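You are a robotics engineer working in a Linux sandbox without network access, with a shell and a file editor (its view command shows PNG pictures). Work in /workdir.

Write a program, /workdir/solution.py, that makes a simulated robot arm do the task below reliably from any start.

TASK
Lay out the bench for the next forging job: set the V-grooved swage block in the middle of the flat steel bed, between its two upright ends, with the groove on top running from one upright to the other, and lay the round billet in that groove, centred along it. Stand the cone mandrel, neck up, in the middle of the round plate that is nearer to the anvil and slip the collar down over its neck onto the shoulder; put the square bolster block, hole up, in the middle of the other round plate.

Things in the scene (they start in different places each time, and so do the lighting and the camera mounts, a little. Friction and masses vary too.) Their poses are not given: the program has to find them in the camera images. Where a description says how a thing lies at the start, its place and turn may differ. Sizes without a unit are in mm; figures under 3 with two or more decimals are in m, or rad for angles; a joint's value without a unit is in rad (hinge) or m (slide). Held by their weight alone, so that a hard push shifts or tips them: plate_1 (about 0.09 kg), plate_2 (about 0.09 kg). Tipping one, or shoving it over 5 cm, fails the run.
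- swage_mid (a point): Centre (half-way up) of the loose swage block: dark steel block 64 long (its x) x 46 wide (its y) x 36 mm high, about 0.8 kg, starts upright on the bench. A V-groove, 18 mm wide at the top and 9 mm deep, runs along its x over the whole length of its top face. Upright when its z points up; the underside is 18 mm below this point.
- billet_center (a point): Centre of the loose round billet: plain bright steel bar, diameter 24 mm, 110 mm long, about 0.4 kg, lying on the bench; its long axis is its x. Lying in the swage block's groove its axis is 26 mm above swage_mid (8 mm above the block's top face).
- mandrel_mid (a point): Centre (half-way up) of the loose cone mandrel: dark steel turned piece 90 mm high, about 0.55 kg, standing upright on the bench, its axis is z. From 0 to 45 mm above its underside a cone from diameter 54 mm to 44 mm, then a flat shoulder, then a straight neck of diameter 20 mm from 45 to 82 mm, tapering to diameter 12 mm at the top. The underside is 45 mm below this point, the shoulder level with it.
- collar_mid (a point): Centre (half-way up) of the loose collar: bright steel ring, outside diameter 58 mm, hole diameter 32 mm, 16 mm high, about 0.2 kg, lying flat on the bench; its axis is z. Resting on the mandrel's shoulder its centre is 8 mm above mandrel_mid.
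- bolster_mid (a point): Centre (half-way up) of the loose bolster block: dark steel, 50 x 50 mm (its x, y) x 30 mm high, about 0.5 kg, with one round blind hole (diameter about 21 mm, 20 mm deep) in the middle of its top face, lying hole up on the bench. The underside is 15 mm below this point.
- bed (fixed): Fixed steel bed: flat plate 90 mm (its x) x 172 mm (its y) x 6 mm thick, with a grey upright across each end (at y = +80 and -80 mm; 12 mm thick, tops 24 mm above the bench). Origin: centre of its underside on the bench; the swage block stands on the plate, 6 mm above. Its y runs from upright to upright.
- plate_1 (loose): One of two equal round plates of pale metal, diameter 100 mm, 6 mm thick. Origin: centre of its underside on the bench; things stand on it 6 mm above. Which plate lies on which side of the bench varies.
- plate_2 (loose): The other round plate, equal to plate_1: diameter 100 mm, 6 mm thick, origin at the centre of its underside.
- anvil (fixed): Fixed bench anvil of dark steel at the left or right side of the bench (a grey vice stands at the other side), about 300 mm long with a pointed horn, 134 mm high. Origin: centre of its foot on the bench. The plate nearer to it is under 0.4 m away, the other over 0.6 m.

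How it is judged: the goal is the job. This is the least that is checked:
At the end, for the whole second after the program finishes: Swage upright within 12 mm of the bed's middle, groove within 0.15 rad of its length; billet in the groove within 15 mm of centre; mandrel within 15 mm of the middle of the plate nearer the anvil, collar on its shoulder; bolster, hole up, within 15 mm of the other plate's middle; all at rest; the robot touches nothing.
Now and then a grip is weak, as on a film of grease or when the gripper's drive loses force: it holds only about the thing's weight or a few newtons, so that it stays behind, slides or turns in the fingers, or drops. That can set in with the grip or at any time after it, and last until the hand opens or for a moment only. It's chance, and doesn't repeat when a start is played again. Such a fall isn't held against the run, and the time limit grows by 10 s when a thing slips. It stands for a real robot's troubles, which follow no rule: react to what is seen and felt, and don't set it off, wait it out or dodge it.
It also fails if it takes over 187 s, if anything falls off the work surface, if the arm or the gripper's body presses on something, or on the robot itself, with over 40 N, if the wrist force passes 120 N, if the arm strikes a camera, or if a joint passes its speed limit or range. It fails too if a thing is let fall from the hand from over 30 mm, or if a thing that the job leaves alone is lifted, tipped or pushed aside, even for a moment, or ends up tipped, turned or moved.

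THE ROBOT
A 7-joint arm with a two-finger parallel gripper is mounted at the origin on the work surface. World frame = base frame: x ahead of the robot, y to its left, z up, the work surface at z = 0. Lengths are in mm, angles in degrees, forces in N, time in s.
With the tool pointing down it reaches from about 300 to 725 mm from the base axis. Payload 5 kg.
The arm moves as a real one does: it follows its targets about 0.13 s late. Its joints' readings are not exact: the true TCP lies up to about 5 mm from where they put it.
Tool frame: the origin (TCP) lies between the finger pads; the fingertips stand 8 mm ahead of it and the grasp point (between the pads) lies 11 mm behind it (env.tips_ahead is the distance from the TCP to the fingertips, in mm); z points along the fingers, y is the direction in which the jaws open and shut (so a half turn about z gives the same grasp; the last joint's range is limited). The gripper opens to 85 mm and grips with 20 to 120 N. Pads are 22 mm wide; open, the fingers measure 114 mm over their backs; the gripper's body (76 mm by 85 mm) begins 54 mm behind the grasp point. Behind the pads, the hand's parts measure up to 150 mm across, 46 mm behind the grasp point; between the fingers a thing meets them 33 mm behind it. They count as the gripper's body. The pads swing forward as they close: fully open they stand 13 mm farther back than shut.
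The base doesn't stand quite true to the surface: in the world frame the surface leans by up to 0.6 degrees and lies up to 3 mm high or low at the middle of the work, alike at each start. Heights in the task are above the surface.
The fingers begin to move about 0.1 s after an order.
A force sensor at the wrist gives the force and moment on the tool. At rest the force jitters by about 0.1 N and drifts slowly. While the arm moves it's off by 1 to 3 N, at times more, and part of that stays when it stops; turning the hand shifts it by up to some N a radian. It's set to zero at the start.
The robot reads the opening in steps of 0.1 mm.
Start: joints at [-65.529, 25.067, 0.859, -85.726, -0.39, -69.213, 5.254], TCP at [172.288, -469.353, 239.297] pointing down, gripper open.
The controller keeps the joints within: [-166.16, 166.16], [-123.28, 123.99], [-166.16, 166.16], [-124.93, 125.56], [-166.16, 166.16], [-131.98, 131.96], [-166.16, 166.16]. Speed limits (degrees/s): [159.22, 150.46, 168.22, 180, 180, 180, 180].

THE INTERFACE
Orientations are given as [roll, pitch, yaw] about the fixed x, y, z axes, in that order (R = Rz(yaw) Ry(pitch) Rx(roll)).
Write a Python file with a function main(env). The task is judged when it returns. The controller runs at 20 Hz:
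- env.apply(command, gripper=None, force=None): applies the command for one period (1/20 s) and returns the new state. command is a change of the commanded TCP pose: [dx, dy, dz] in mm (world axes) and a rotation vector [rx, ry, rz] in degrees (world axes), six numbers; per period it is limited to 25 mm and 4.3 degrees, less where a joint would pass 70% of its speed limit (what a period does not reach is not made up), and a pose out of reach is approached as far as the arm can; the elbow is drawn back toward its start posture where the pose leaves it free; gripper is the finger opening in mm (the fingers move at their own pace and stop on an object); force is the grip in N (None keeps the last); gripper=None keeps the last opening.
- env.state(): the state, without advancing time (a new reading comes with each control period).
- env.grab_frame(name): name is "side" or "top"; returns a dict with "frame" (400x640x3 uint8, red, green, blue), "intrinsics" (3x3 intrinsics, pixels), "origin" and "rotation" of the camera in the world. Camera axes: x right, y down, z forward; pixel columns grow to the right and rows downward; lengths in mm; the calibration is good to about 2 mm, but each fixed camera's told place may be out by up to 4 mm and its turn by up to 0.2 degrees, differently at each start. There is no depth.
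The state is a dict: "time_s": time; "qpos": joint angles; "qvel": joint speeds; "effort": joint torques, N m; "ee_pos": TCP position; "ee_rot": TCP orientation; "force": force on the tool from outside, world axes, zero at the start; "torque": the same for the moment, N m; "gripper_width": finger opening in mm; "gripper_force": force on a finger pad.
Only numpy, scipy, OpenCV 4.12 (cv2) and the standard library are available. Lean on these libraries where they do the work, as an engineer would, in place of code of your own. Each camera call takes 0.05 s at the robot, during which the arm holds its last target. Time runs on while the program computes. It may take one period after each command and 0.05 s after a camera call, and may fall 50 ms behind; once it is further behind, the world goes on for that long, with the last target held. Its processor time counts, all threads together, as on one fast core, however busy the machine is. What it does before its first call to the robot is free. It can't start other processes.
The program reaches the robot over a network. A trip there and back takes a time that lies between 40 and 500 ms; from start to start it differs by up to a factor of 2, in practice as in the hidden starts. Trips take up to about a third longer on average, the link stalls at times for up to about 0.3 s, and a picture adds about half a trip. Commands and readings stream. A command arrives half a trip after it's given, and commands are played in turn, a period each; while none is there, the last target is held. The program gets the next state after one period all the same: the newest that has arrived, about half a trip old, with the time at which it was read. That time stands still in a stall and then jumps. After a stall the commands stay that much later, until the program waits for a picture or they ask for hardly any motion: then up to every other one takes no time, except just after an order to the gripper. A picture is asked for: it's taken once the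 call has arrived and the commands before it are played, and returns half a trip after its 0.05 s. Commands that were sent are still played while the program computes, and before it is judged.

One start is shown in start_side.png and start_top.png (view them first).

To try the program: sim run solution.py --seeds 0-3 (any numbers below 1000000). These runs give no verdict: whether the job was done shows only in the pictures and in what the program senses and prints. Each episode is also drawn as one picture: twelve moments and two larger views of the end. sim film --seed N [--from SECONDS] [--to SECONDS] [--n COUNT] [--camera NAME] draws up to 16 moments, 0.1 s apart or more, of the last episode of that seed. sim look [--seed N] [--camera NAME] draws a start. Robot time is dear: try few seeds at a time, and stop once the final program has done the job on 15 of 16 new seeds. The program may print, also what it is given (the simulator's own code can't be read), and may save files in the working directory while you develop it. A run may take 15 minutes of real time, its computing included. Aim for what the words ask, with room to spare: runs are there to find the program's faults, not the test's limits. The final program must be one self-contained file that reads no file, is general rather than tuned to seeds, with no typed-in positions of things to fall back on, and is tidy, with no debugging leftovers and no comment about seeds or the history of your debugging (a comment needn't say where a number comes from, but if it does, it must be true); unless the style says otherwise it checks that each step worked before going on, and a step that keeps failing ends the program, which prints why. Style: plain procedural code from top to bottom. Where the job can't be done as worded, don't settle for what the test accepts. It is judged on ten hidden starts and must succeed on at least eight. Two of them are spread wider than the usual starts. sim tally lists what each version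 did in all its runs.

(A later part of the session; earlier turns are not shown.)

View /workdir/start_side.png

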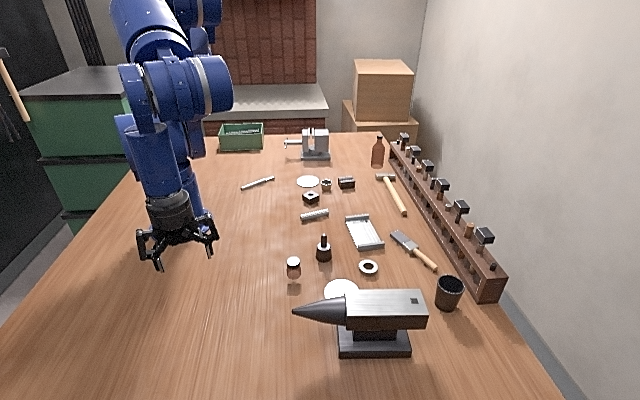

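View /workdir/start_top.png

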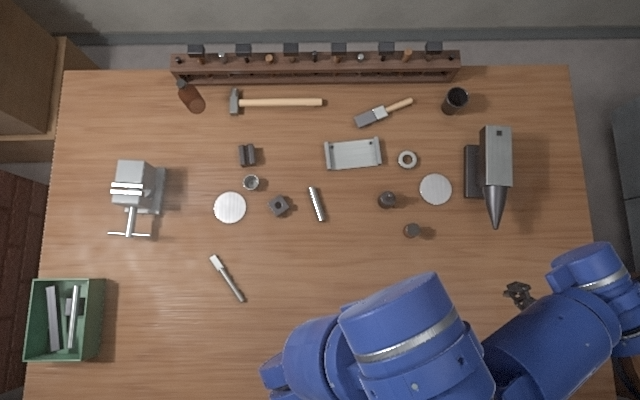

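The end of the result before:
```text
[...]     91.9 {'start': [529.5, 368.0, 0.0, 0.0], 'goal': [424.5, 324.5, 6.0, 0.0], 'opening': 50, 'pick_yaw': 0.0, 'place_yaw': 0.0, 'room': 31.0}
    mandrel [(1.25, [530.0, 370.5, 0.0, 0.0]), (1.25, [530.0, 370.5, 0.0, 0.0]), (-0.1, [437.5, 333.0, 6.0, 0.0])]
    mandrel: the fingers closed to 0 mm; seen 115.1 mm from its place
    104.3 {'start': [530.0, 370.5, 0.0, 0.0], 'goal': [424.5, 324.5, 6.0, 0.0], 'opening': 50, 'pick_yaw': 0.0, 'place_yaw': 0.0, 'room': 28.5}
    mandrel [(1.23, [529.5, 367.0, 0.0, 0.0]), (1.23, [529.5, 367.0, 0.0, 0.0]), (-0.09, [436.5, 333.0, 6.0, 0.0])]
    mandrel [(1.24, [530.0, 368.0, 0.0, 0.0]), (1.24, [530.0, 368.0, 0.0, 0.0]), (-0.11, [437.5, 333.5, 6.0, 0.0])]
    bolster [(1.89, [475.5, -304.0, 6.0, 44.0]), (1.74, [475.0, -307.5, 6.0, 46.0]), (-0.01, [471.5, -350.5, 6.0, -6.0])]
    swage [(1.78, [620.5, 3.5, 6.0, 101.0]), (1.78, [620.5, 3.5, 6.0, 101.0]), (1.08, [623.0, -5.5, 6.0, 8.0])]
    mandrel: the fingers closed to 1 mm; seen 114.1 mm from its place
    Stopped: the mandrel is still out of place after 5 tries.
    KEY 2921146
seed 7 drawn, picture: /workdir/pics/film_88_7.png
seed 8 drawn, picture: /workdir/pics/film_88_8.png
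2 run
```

```bash
cd /workdir; sim film --seed 8 --from 59.4 --to 60.9 --n 12 --camera side; python3 t6.py 8 59.5 60.8 1; python3 - <<'E'
import pickle,cv2,numpy as np
from solution import *
up=lambda im,f:cv2.resize(im,None,fx=f,fy=f,interpolation=cv2.INTER_CUBIC)
rows=[]
for sd in (7,8):
    fr=pickle.load(open(f'/workdir/data/run{sd}.pkl','rb'))['frames']
    rows.append(np.hstack([up(fr[-2][1]['frame'][140:280,140:480,::-1],3),up(fr[-1][1]['frame'][140:280,220:460,::-1],3)]))
for sd in (71,28,56):
    f=pickle.load(open(f'data/s{sd}.pkl','rb'))[1]
    st=cv2.applyColorMap(np.uint8(255*without_arm(make_view(f['top']))),cv2.COLORMAP_JET)
    rows.append(np.hstack([up(f['top']['frame'][120:260,140:480,::-1],3),cv2.resize(st[80:300,120:500],(720,420))]))
cv2.imwrite('pics/z.png',np.vstack(rows))
E
```

View /workdir/pics/z.png

```text
picture: /workdir/pics/part_1_8.png
59.51 None [581.7 333.2 101.7] [ 7.7  0.5 -5.2] [ 0.04 -0.05 -0.08] 18.7 34.7
59.56 None [574.1 337.3 101.5] [ 8.8  0.9 -5.9] [ 0.06 -0.04 -0.08] 18.7 34.7
59.60 21.719999999999995 [567.5 340.2 101.1] [ 7.2  0.4 -6. ] [ 0.07 -0.03 -0.08] 18.7 34.7
59.64 None [560.6 342.4 100.8] [ 8.2  1.2 -5.8] [ 0.07 -0.02 -0.09] 18.7 34.7
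59.70 0 [550.7 344.3 100.5] [ 8.8  1.4 -6.4] [ 0.1  -0.04 -0.08] 18.7 34.6
59.75 None [542.  344.8 101.3] [ 6.9  1.1 -5.5] [ 0.03  0.06 -0.09] 18.7 34.6
59.80 None [533.9 344.9 103.2] [ 7.   0.3 -6.1] [-0.04  0.07 -0.09] 18.7 34.6
59.85 None [526.6 345.4 105.4] [ 7.5  0.3 -5.2] [ 0.   -0.02 -0.09] 18.7 34.6
59.91 None [517.9 345.9 107.2] [ 8.4  0.1 -5.1] [ 0.03 -0.06 -0.07] 18.7 34.7
59.97 None [508.3 345.8 108. ] [ 8.   0.4 -4.6] [ 0.01 -0.03 -0.08] 18.7 34.7
59.99 None [504.  345.6 108.1] [ 7.9  0.2 -4.8] [ 0.   -0.02 -0.08] 18.7 34.7
60.06 None [492.6 345.1 108.2] [8.4 0.3 0.3] [-0.    0.01 -0.09] 21.7 0.0
60.11 None [484.2 344.5 108.2] [9.2 0.5 0.4] [ 0.01 -0.   -0.08] 20.3 0.0
60.16 None [475.8 343.6 108.2] [8.7 0.5 0.2] [ 0.02 -0.   -0.08] 13.4 0.0
60.17 None [473.  343.2 108.2] [ 8.   0.3 -0.3] [ 0.02 -0.01 -0.08] 10.9 0.0
60.17 None [473.  343.2 108.2] [ 8.   0.3 -0.3] [ 0.02 -0.01 -0.08] 10.9 0.0
60.31 None [452.5 337.8 108.6] [ 6.8  0.6 -1. ] [-0.    0.06 -0.08] 0.0 0.0
60.36 None [447.7 335.6 109.3] [ 7.  -0.  -0.2] [-0.03  0.08 -0.08] 0.0 0.0
60.39 None [446.1 334.8 109.8] [ 6.9 -0.4 -0.2] [-0.03  0.06 -0.09] 0.0 0.0
60.47 None [445.8 334.8 110.6] [8.4 0.5 0.6] [ 0.03 -0.04 -0.1 ] 0.0 0.0
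60.51 None [445.9 335.1 110.6] [8.2 0.3 0.4] [ 0.02 -0.01 -0.08] 0.0 0.0
60.57 None [445.8 335.4 110.5] [8.2 0.3 0. ] [ 0.01 -0.   -0.09] 0.0 0.0
60.61 None [445.7 335.5 110.5] [ 7.9  0.2 -0.1] [ 0.01 -0.   -0.08] 0.0 0.0
60.65 None [445.6 335.6 110.5] [ 7.9  0.1 -0.5] [-0.   -0.   -0.09] 0.0 0.0
60.70 None [445.7 335.5 110.5] [ 8.1  0.3 -0.4] [ 0.   -0.   -0.07] 0.0 0.0
60.77 None [446.  334.8 110.5] [ 7.9  0.1 -0.1] [-0.   -0.   -0.08] 0.0 0.0
```

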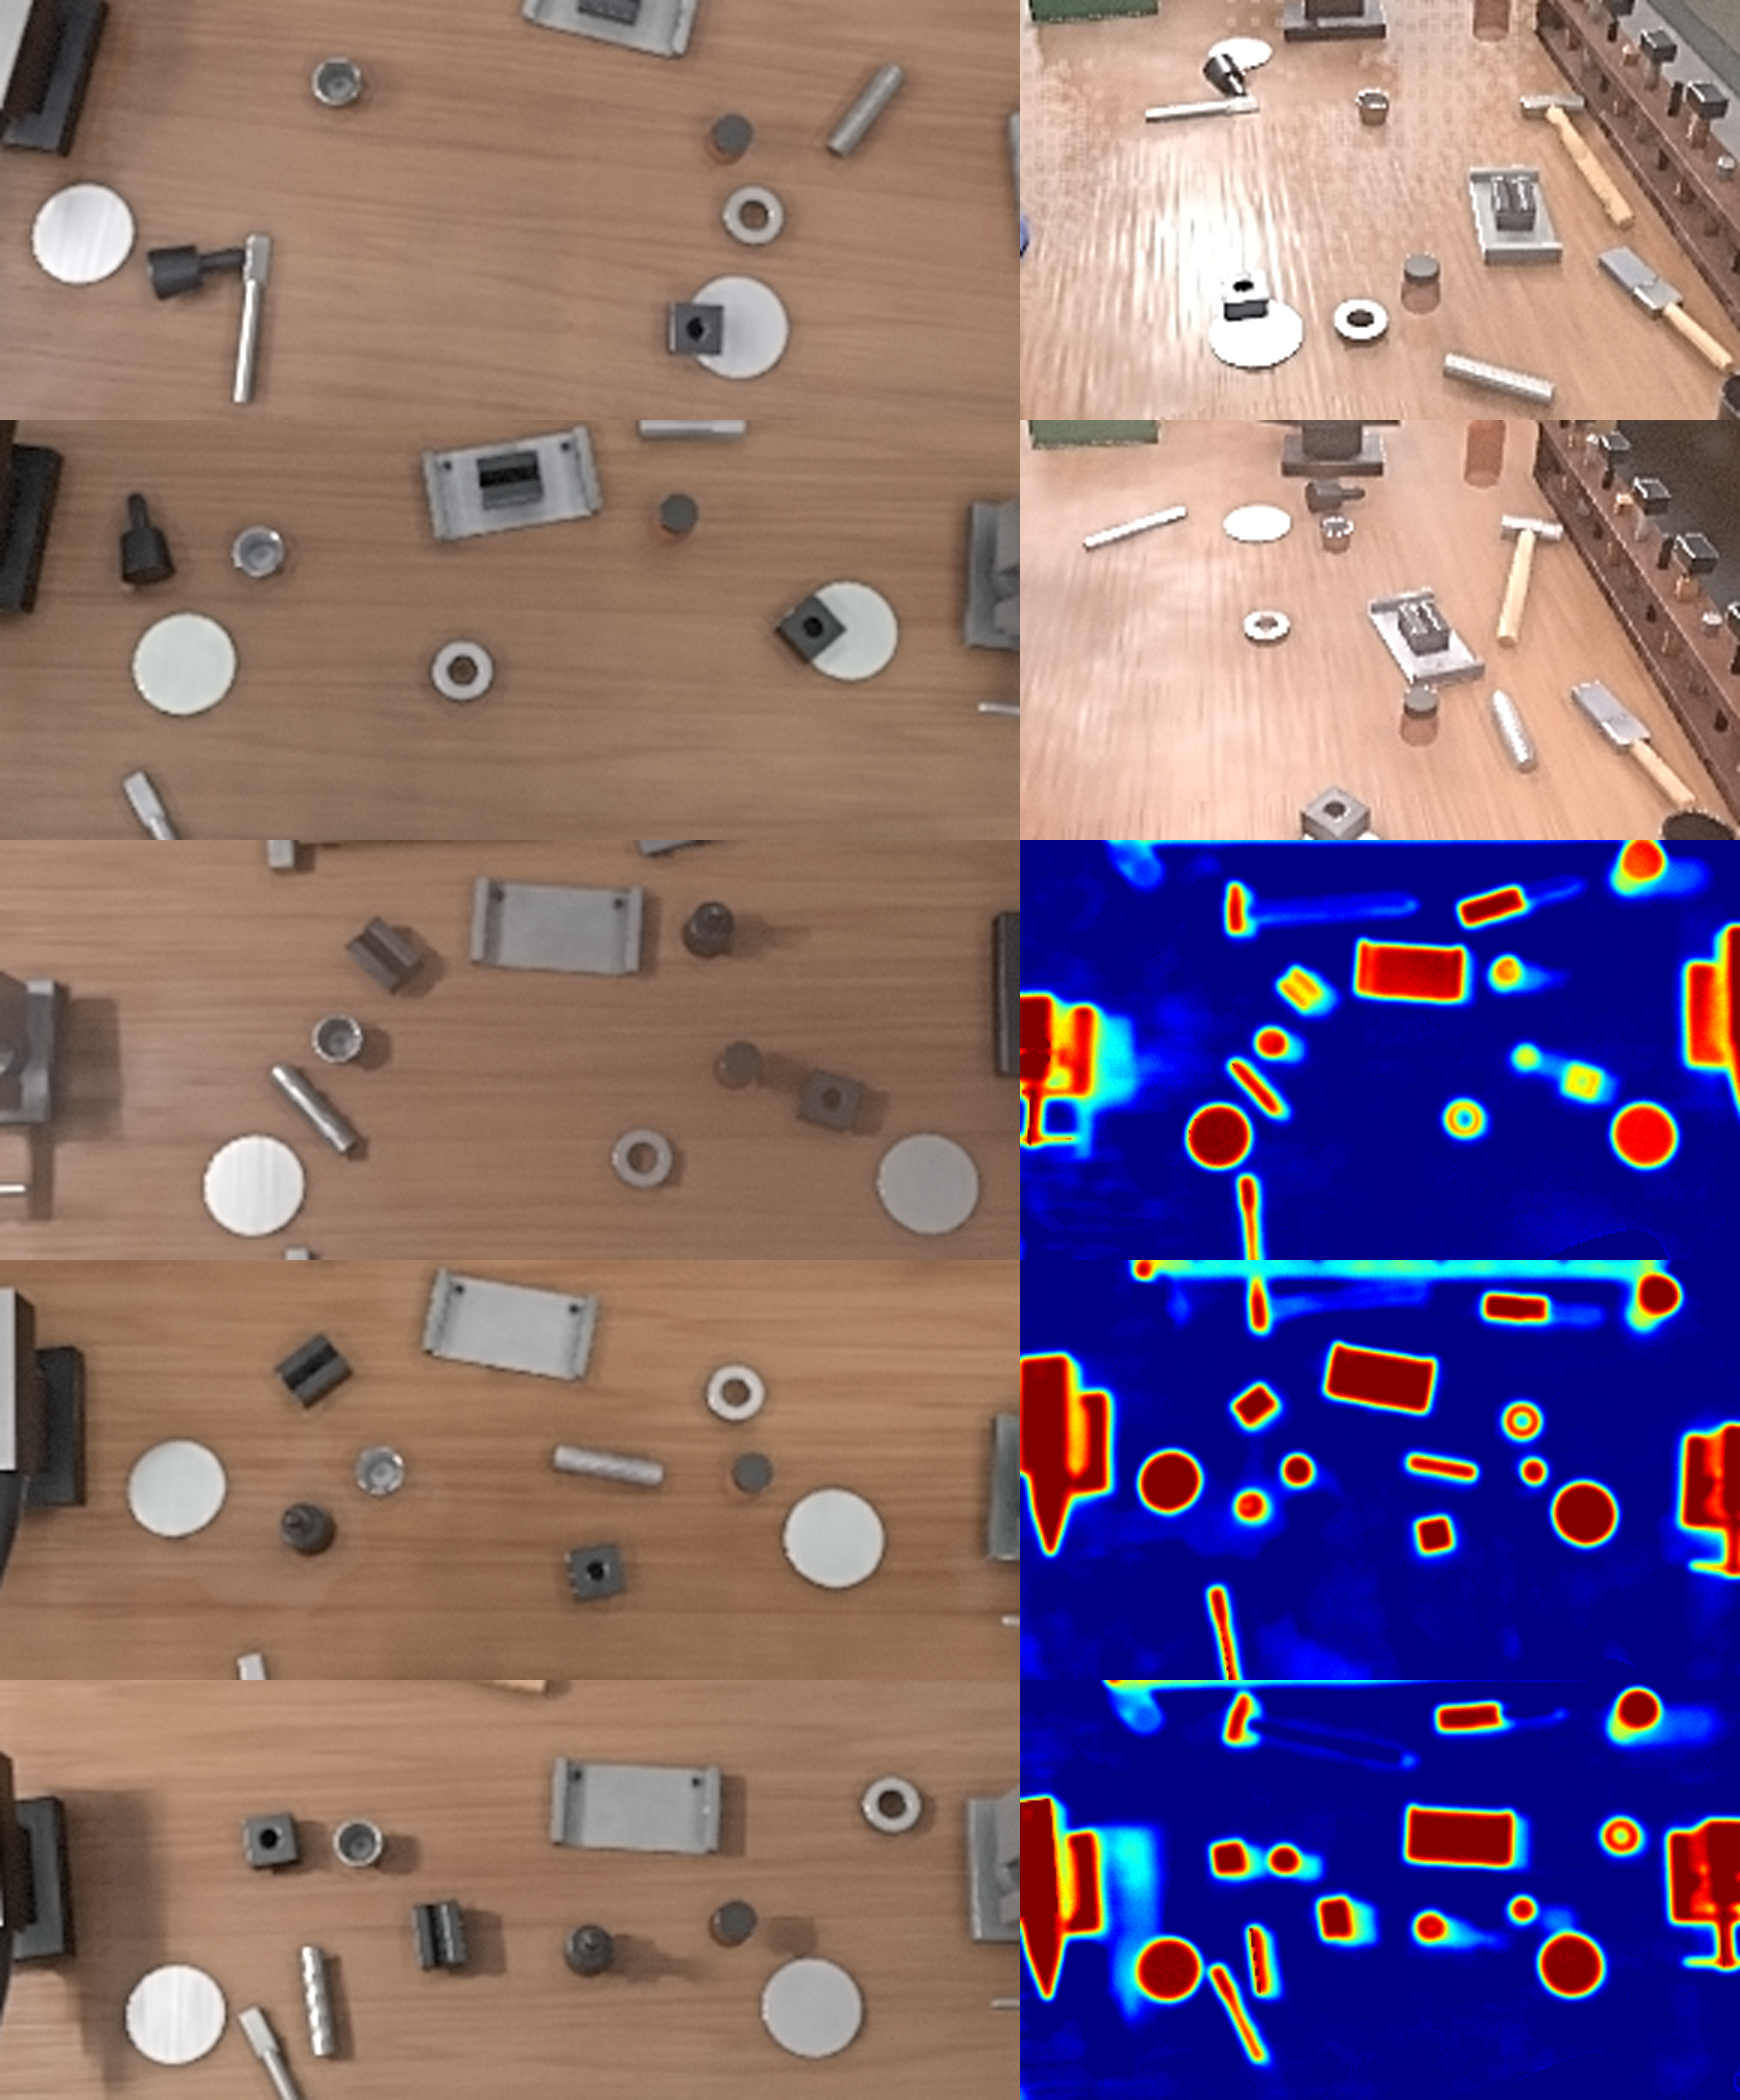

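```bash
cd /workdir; cat > e5.py <<'E'
from ed import *
import ed
rep("(heights > max(tips - 2, 0))","(heights > tips)")
rep("import cv2\n","from itertools import combinations, product\n\nimport cv2\n")
rep('''    for name in ("collar", "bolster", "swage", "mandrel", "billet"):
        poses[name] = find(name, views, free, 6)
        free &= away_from(poses[name], 35)
''','''    # Of the ways to give each part a place of its own, take the one with the best total score.
    choices = [choice for choice in product(*(find(name, views, free, 6)[:3] for name in PARTS))
               if all(np.linalg.norm(a[1][:2] - b[1][:2]) > 35 for a, b in combinations(choice, 2))]
    if not choices:
        raise JobFailed("the parts cannot be told apart")
    best = max(choices, key=lambda choice: sum(score for score, _ in choice))
    alt = [sum(s for s, _ in c) for c in choices if any(np.linalg.norm(a[1][:2] - b[1][:2]) > 20 for a, b in zip(c, best))]  # DEBUG
    print("scores", [round(float(s), 2) for s, _ in best], "margin %.2f" % (sum(s for s, _ in best) - max(alt + [0])), end=" ")  # DEBUG
    poses.update((name, pose) for name, (_, pose) in zip(PARTS, best))
''')
rep('''fits[0][0] < 1.0:''','''fits[0][0] < LEAST_SCORE:''')
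rep("        return fits[0][1]\n","        return fits\n")
rep('''[find("near plate", [top], free, 3)]''','''[find("near plate", [top], free, 3)[0][1]]''')
rep('''away_from(plates[0], 90), 3))''','''away_from(plates[0], 90), 3)[0][1])''')
rep('''find("bed", [top], free, 3)''','''find("bed", [top], free, 3)[0][1]''')
rep('''beside_one_plate, 6)''','''beside_one_plate, 6)[0][1]''')
rep("score > 0.95","score > LEAST_SCORE")
rep("CELL = 3.0\n","LEAST_SCORE = 0.8\nCELL = 3.0\n")
rep('''        poses[name] = search(views[:1], PLATE, poses[name], 6 if trouble else 2, 0.5, [0])
''','''        rough = search([top], PLATE, poses[name], 54 if trouble else 4, 2, [0])
        poses[name] = search([top], PLATE, rough, 2, 0.5, [0])
''')
rep('''    steel = cv2.morphologyEx(np.uint8((without_arm(top) > 0.55) & unknown), cv2.MORPH_OPEN, disc(1))
''','''    # A shadow loses colour and brightness alike; a thing loses more colour than brightness.
    greyer = (1 - top["steel"]) < 0.75 * np.exp(cv2.GaussianBlur(relative_level, (0, 0), 2))
    solid = without_arm(top) > np.where(greyer, 0.38, 0.6)
    steel = cv2.morphologyEx(np.uint8(solid & unknown), cv2.MORPH_OPEN, disc(1))
''')
rep('''    brighter = top["level"] - cv2.medianBlur(np.uint8(top["level"] * 40), 41) / 40 > 0.2
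    wooden_handles = cv2.morphologyEx(np.uint8(brighter & unknown)''','''    relative_level = top["level"] - cv2.medianBlur(np.uint8(top["level"] * 40), 41) / 40
    wooden_handles = cv2.morphologyEx(np.uint8((relative_level > 0.2) & unknown)''')
rep('''        tries[name] += 1
        if tries[name] > MAX_TRIES:
            raise JobFailed(f"the {name} is still out of place after {MAX_TRIES} tries")
''','''        tries[name] += 1
        if tries[name] > MAX_TRIES:
            raise JobFailed(f"the {name} is still out of place after {MAX_TRIES} tries; it may have fallen over")
''')
ed.save()
s=open('t4.py').read()
s=s.replace(" S.ranked_fits=rf2\n","").replace("range(24,72)","range(72)").replace("range(3):\n    cv2.imwrite(f'pics/m{k}.png',np.vstack([np.hstack(ims[16*k+4*r:16*k+4*r+4]) for r in range(4)]))","range(3):\n    cv2.imwrite(f'pics/m{k}.png',np.vstack([np.hstack(ims[24*k+4*r:24*k+4*r+4]) for r in range(6)]))\n    cv2.imwrite(f'pics/h{k}.png',np.vstack([np.hstack(hs[24*k+4*r:24*k+4*r+4]) for r in range(6)]))")
open('t4.py','w').write(s)
E
python3 e5.py; OMP_NUM_THREADS=1 python3 t4.py
```

View /workdir/pics/m2.png

View /workdir/pics/h2.png

View /workdir/pics/m1.png

```text
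0 scores [1.8, 1.68, 1.7, 1.67, 1.57] margin 0.57 t 4.5 2.1 20(30,f0) 9(21,f0) 50(30,f0) 45(30,f0) 26(27,f0)
1 scores [1.78, 1.54, 1.64, 1.94, 1.79] margin 0.51 t 4.4 2.1 31(30,f0) -3(21,f0) 29(30,f0) 50(30,f0) 29(27,f0)
2 scores [1.88, 1.85, 1.72, 1.67, 1.76] margin 0.59 t 4.4 2.2 8(30,f0) 12(30,f0) 50(30,f0) 20(30,f0) 44(27,f0)
3 scores [1.95, 1.87, 1.69, 1.92, 1.94] margin 1.02 t 4.5 2.2 43(30,f0) 50(30,f0) 44(30,f0) 31(30,f0) 50(27,f0)
4 scores [1.86, 1.74, 1.75, 1.88, 1.94] margin 0.67 t 4.2 2.2 8(30,f0) 23(21,f0) 50(30,f0) 50(30,f0) 32(27,f0)
5 scores [1.9, 1.73, 1.62, 1.58, 1.86] margin 0.41 t 4.3 2.2 40(30,f0) 38(21,f0) 48(30,f0) 40(30,f0) 17(27,f0)
6 scores [1.82, 1.64, 1.43, 1.88, 1.47] margin 0.39 t 4.3 2.1 31(30,f0) 46(30,f0) 50(30,f0) 50(30,f0) 26(27,f0)
7 scores [1.88, 1.8, 1.69, 1.66, 1.88] margin 0.69 t 4.4 2.2 43(30,f0) 50(30,f0) 20(30,f0) 45(30,f0) 14(27,f0)
8 scores [1.87, 1.76, 1.65, 1.66, 2.0] margin 0.64 t 4.4 2.0 30(30,f0) 17(30,f0) 50(30,f0) 3(30,f0) 50(27,f0)
9 scores [1.85, 1.7, 1.66, 1.73, 1.91] margin 0.99 t 4.5 2.3 41(30,f0) 50(30,f0) 28(30,f0) 5(16,f0) 50(27,f0)
10 scores [1.69, 1.77, 1.35, 1.32, 1.84] margin 0.29 t 4.9 2.4 34(30,f0) 25(30,f0) 41(30,f0) 23(30,f0) 41(27,f0)
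11 scores [1.83, 1.73, 1.56, 1.41, 1.76] margin 0.32 t 4.9 2.3 50(30,f0) 50(30,f0) 50(30,f0) 12(22,f0) 50(27,f0)
12 scores [1.57, 1.78, 1.65, 2.11, 1.83] margin 0.57 t 5.1 3.1 0(30,f0) 33(30,f0) 20(30,f0) 50(30,f0) 20(27,f0)
13 scores [1.6, 1.62, 1.55, 1.83, 1.96] margin 0.48 t 6.9 2.7 21(30,f0) 26(30,f0) 3(30,f0) 50(30,f0) 3(27,f0)
14 scores [1.66, 1.74, 1.71, 2.01, 1.97] margin 0.53 t 5.8 2.9 32(30,f0) 39(30,f0) 25(30,f0) 37(30,f0) 25(27,f0)
15 scores [1.78, 1.55, 1.49, 1.38, 1.82] margin 0.49 t 6.8 3.7 14(30,f0) 14(30,f0) 50(30,f0) 50(30,f0) 50(27,f0)
16 scores [1.74, 1.73, 1.71, 1.43, 1.65] margin 0.57 t 6.0 3.5 22(30,f0) 18(30,f0) 50(30,f0) 33(30,f0) 27(27,f0)
17 scores [1.68, 1.69, 1.54, 1.39, 1.8] margin 0.40 t 6.9 3.3 50(30,f0) 48(30,f0) 50(30,f0) 0(30,f0) 50(27,f0)
18 scores [1.89, 1.87, 1.76, 1.88, 1.72] margin 0.59 t 6.4 2.7 33(30,f0) 37(30,f0) 50(30,f0) 50(30,f0) 20(27,f0)
19 scores [1.89, 1.64, 1.53, 1.48, 1.66] margin 0.38 t 7.2 3.4 39(30,f0) 25(30,f0) 50(30,f0) 38(30,f0) 31(27,f0)
20 scores [1.8, 1.74, 1.54, 1.73, 1.92] margin 0.72 t 7.4 3.7 25(30,f0) 29(30,f0) 30(30,f0) 50(30,f0) 28(27,f0)
21 scores [1.72, 1.7, 1.57, 1.63, 1.82] margin 0.45 t 5.5 3.4 22(30,f0) 25(30,f0) 50(30,f0) 15(30,f0) 32(27,f0)
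22 scores [1.8, 1.68, 1.68, 1.6, 1.61] margin 0.60 t 5.9 2.6 50(30,f0) 13(30,f0) 50(30,f0) 10(16,f0) 50(27,f0)
23 scores [1.94, 1.74, 1.7, 1.9, 1.89] margin 0.60 t 6.5 2.9 20(30,f0) 37(21,f0) 50(30,f0) 47(30,f0) 50(27,f0)
24 scores [1.88, 1.65, 1.65, 1.48, 1.88] margin 0.17 t 5.6 3.7 39(30,f0) 9(30,f0) 50(30,f0) 50(30,f0) 37(27,f0)
25 scores [1.71, 1.54, 1.52, 1.53, 1.74] margin 0.48 t 5.9 2.9 7(30,f0) 14(21,f0) 39(30,f0) 50(30,f0) 46(27,f0)
26 scores [1.69, 1.74, 1.62, 1.48, 1.85] margin 0.37 t 7.0 3.9 15(30,f0) 44(30,f0) 50(30,f0) 6(16,f0) 32(27,f0)
27 scores [1.77, 1.62, 1.75, 1.97, 1.58] margin 0.75 t 6.1 2.8 20(30,f0) 35(21,f0) 50(30,f0) 13(30,f0) 26(27,f0)
28 scores [1.58, 1.84, 1.64, 1.9, 1.89] margin 0.67 t 5.6 2.7 31(30,f0) 30(30,f0) 40(30,f0) 48(30,f0) 21(27,f0)
29 scores [1.62, 1.57, 1.7, 2.05, 1.82] margin 0.70 t 5.9 3.0 21(30,f0) 4(21,f0) 28(30,f0) 3(16,f0) 28(27,f0)
30 scores [1.5, 1.79, 1.61, 1.25, 1.63] margin 0.52 t 7.8 3.4 24(30,f0) 21(30,f0) 35(30,f0) 40(30,f0) 25(27,f0)
31 scores [1.67, 1.72, 1.71, 1.83, 1.69] margin 0.73 t 6.1 3.5 20(30,f0) 22(30,f0) 7(30,f0) 11(22,f0) 7(27,f0)
32 scores [1.79, 1.7, 1.73, 1.48, 1.72] margin 0.55 t 6.9 3.0 10(30,f0) 37(30,f0) 50(30,f0) 50(30,f0) 38(27,f0)
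33 scores [1.72, 1.7, 1.55, 1.48, 1.73] margin 0.41 t 5.4 2.6 7(30,f0) 10(30,f0) 50(30,f0) 50(30,f0) 18(27,f0)
34 scores [1.64, 1.42, 1.4, 1.48, 1.58] margin 0.44 t 5.5 3.1 24(30,f0) 27(30,f0) 50(30,f0) 50(30,f0) 26(27,f0)
35 scores [1.71, 1.56, 1.6, 1.47, 1.61] margin 0.51 t 5.7 3.1 31(30,f0) 47(30,f0) 33(30,f0) 22(30,f0) 28(27,f0)
36 scores [1.78, 1.73, 1.56, 1.75, 1.84] margin 0.49 t 7.0 2.9 35(30,f0) 50(30,f0) 29(30,f0) 39(30,f0) 29(27,f0)
37 scores [1.78, 1.68, 1.48, 1.62, 1.33] margin 0.34 t 6.6 3.5 14(30,f0) 16(30,f0) 50(30,f0) 50(30,f0) 30(27,f0)
38 scores [1.88, 1.64, 1.6, 1.6, 1.79] margin 0.47 t 7.8 4.9 50(30,f0) 8(21,f0) 26(30,f0) 50(30,f0) 50(27,f0)
39 scores [1.78, 1.58, 1.63, 1.49, 1.88] margin 0.45 t 5.6 2.8 50(30,f0) 49(30,f0) 50(30,f0) 50(30,f0) 47(27,f0)
40 scores [1.7, 1.67, 1.71, 1.46, 1.92] margin 0.54 t 6.3 2.7 50(30,f0) 47(30,f0) 33(30,f0) 5(16,f0) 44(27,f0)
41 scores [1.49, 1.46, 1.63, 1.64, 1.69] margin 0.43 t 6.5 4.4 19(30,f0) 37(30,f0) 50(30,f0) 50(30,f0) 29(27,f0)
42 scores [1.72, 1.51, 1.63, 1.71, 1.66] margin 0.73 t 7.0 3.1 22(30,f0) 30(30,f0) 50(30,f0) 26(30,f0) 35(27,f0)
43 scores [1.87, 1.77, 1.67, 1.71, 1.79] margin 0.52 t 6.2 4.4 23(30,f0) 50(30,f0) 50(30,f0) 50(30,f0) 19(27,f0)
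44 scores [1.82, 1.94, 1.66, 1.51, 1.9] margin 0.53 t 6.6 2.6 8(30,f0) 49(30,f0) 50(30,f0) 25(30,f0) 30(27,f0)
45 scores [1.79, 1.66, 1.61, 1.74, 1.83] margin 0.41 t 5.4 2.7 20(30,f0) 48(30,f0) 50(30,f0) 43(30,f0) 47(27,f0)
46 scores [1.73, 1.74, 1.67, 1.33, 1.61] margin 0.46 t 7.2 4.6 30(30,f0) 50(30,f0) 20(30,f0) 23(30,f0) 20(27,f0)
47 scores [1.86, 1.75, 1.62, 1.93, 1.86] margin 0.50 t 6.5 3.7 29(30,f0) 23(21,f0) 50(30,f0) 50(30,f0) 50(27,f0)
48 scores [1.5, 1.77, 1.65, 2.06, 1.87] margin 0.71 t 7.2 3.6 43(30,f0) 39(30,f0) 32(30,f0) 38(30,f0) 23(27,f0)
49 scores [1.53, 1.59, 1.46, 1.48, 1.62] margin 0.38 t 5.9 2.8 6(30,f0) 47(30,f0) 50(30,f0) 29(30,f0) 30(27,f0)
50 scores [1.54, 1.65, 1.58, 1.94, 1.84] margin 0.77 t 5.8 2.7 38(30,f0) 38(30,f0) 50(30,f0) 35(30,f0) 27(27,f0)
51 scores [1.81, 1.86, 1.71, 1.72, 1.97] margin 0.61 t 5.9 3.4 28(30,f0) 41(30,f0) 33(30,f0) 50(30,f0) 50(27,f0)
52 scores [1.55, 1.83, 1.65, 2.07, 1.92] margin 0.68 t 5.3 3.1 21(30,f0) 15(30,f0) 29(30,f0) 11(30,f0) 29(27,f0)
53 scores [1.81, 1.78, 1.8, 1.45, 1.77] margin 0.53 t 7.9 2.6 4(30,f0) 48(30,f0) 50(30,f0) 29(30,f0) 37(27,f0)
54 scores [1.53, 1.44, 1.37, 1.93, 1.64] margin 0.59 t 5.5 2.8 13(30,f0) 50(30,f0) 50(30,f0) 10(16,f0) 20(27,f0)
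55 scores [1.54, 1.77, 1.71, 1.6, 1.88] margin 0.57 t 5.9 2.8 15(30,f0) 36(21,f0) 50(30,f0) 50(30,f0) 45(27,f0)
56 scores [1.66, 1.74, 1.57, 1.81, 1.37] margin 0.47 t 5.9 2.8 16(30,f0) 34(30,f0) 50(30,f0) 10(22,f0) 24(27,f0)
57 scores [1.68, 1.96, 1.67, 1.66, 1.85] margin 0.44 t 7.4 4.9 14(30,f0) 39(21,f0) 23(30,f0) 50(30,f0) 11(27,f0)
58 scores [1.71, 1.58, 1.46, 1.42, 1.93] margin 0.52 t 8.2 4.8 24(30,f0) 49(30,f0) 38(30,f0) 11(30,f0) 36(27,f0)
59 scores [1.88, 1.64, 1.52, 1.62, 1.65] margin 0.46 t 7.4 3.9 -3(16,f0) 20(30,f0) 50(30,f0) 45(30,f0) 28(27,f0)
60 scores [1.63, 1.42, 1.53, 1.66, 1.9] margin 0.37 t 7.2 3.6 37(30,f0) 37(21,f0) 50(30,f0) 50(30,f0) 25(27,f0)
61 scores [1.85, 1.83, 1.68, 1.56, 1.73] margin 0.54 t 6.8 4.6 48(30,f0) 38(30,f0) 26(30,f0) 27(30,f0) 14(27,f0)
62 scores [1.78, 1.88, 1.67, 2.11, 1.85] margin 1.02 t 6.0 2.6 30(30,f0) 50(30,f0) 50(30,f0) 44(30,f0) 31(27,f0)
63 scores [1.68, 1.67, 1.49, 1.59, 1.39] margin 0.67 t 7.4 4.7 33(30,f0) 28(30,f0) 28(30,f0) 39(30,f0) 27(27,f0)
64 scores [1.85, 1.74, 1.6, 1.52, 1.68] margin 0.37 t 6.5 2.7 19(30,f0) 25(30,f0) 50(30,f0) -3(16,f0) 38(27,f0)
65 scores [1.73, 1.82, 1.62, 1.71, 1.98] margin 0.64 t 5.4 2.9 39(30,f0) 43(21,f0) 21(30,f0) 50(30,f0) 21(27,f0)
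66 scores [1.69, 1.8, 1.65, 1.59, 1.89] margin 0.38 t 5.5 2.8 7(22,f0) 45(30,f0) 50(30,f0) 50(30,f0) 50(27,f0)
67 scores [1.77, 1.86, 1.66, 1.65, 1.86] margin 0.59 t 7.5 4.0 46(30,f0) 48(30,f0) 50(30,f0) 47(30,f0) 30(27,f0)
68 scores [1.69, 1.73, 1.57, 1.84, 1.86] margin 0.54 t 6.7 3.0 25(30,f0) 25(30,f0) 27(30,f0) 29(30,f0) 17(27,f0)
69 scores [1.64, 1.62, 1.41, 1.61, 1.76] margin 0.29 t 5.6 2.6 50(30,f0) 29(30,f0) 50(30,f0) 15(30,f0) 46(27,f0)
70 scores [1.58, 1.41, 1.49, 1.45, 1.84] margin 0.59 t 5.7 2.7 1(30,f0) 22(30,f0) 44(30,f0) 50(30,f0) 36(27,f0)
71 scores [0.93, 1.34, 1.51, 1.4, 1.67] margin 0.41 t 5.4 3.9 12(30,f0) 37(30,f0) 50(30,f0) 8(22,f0) 50(27,f0)
```

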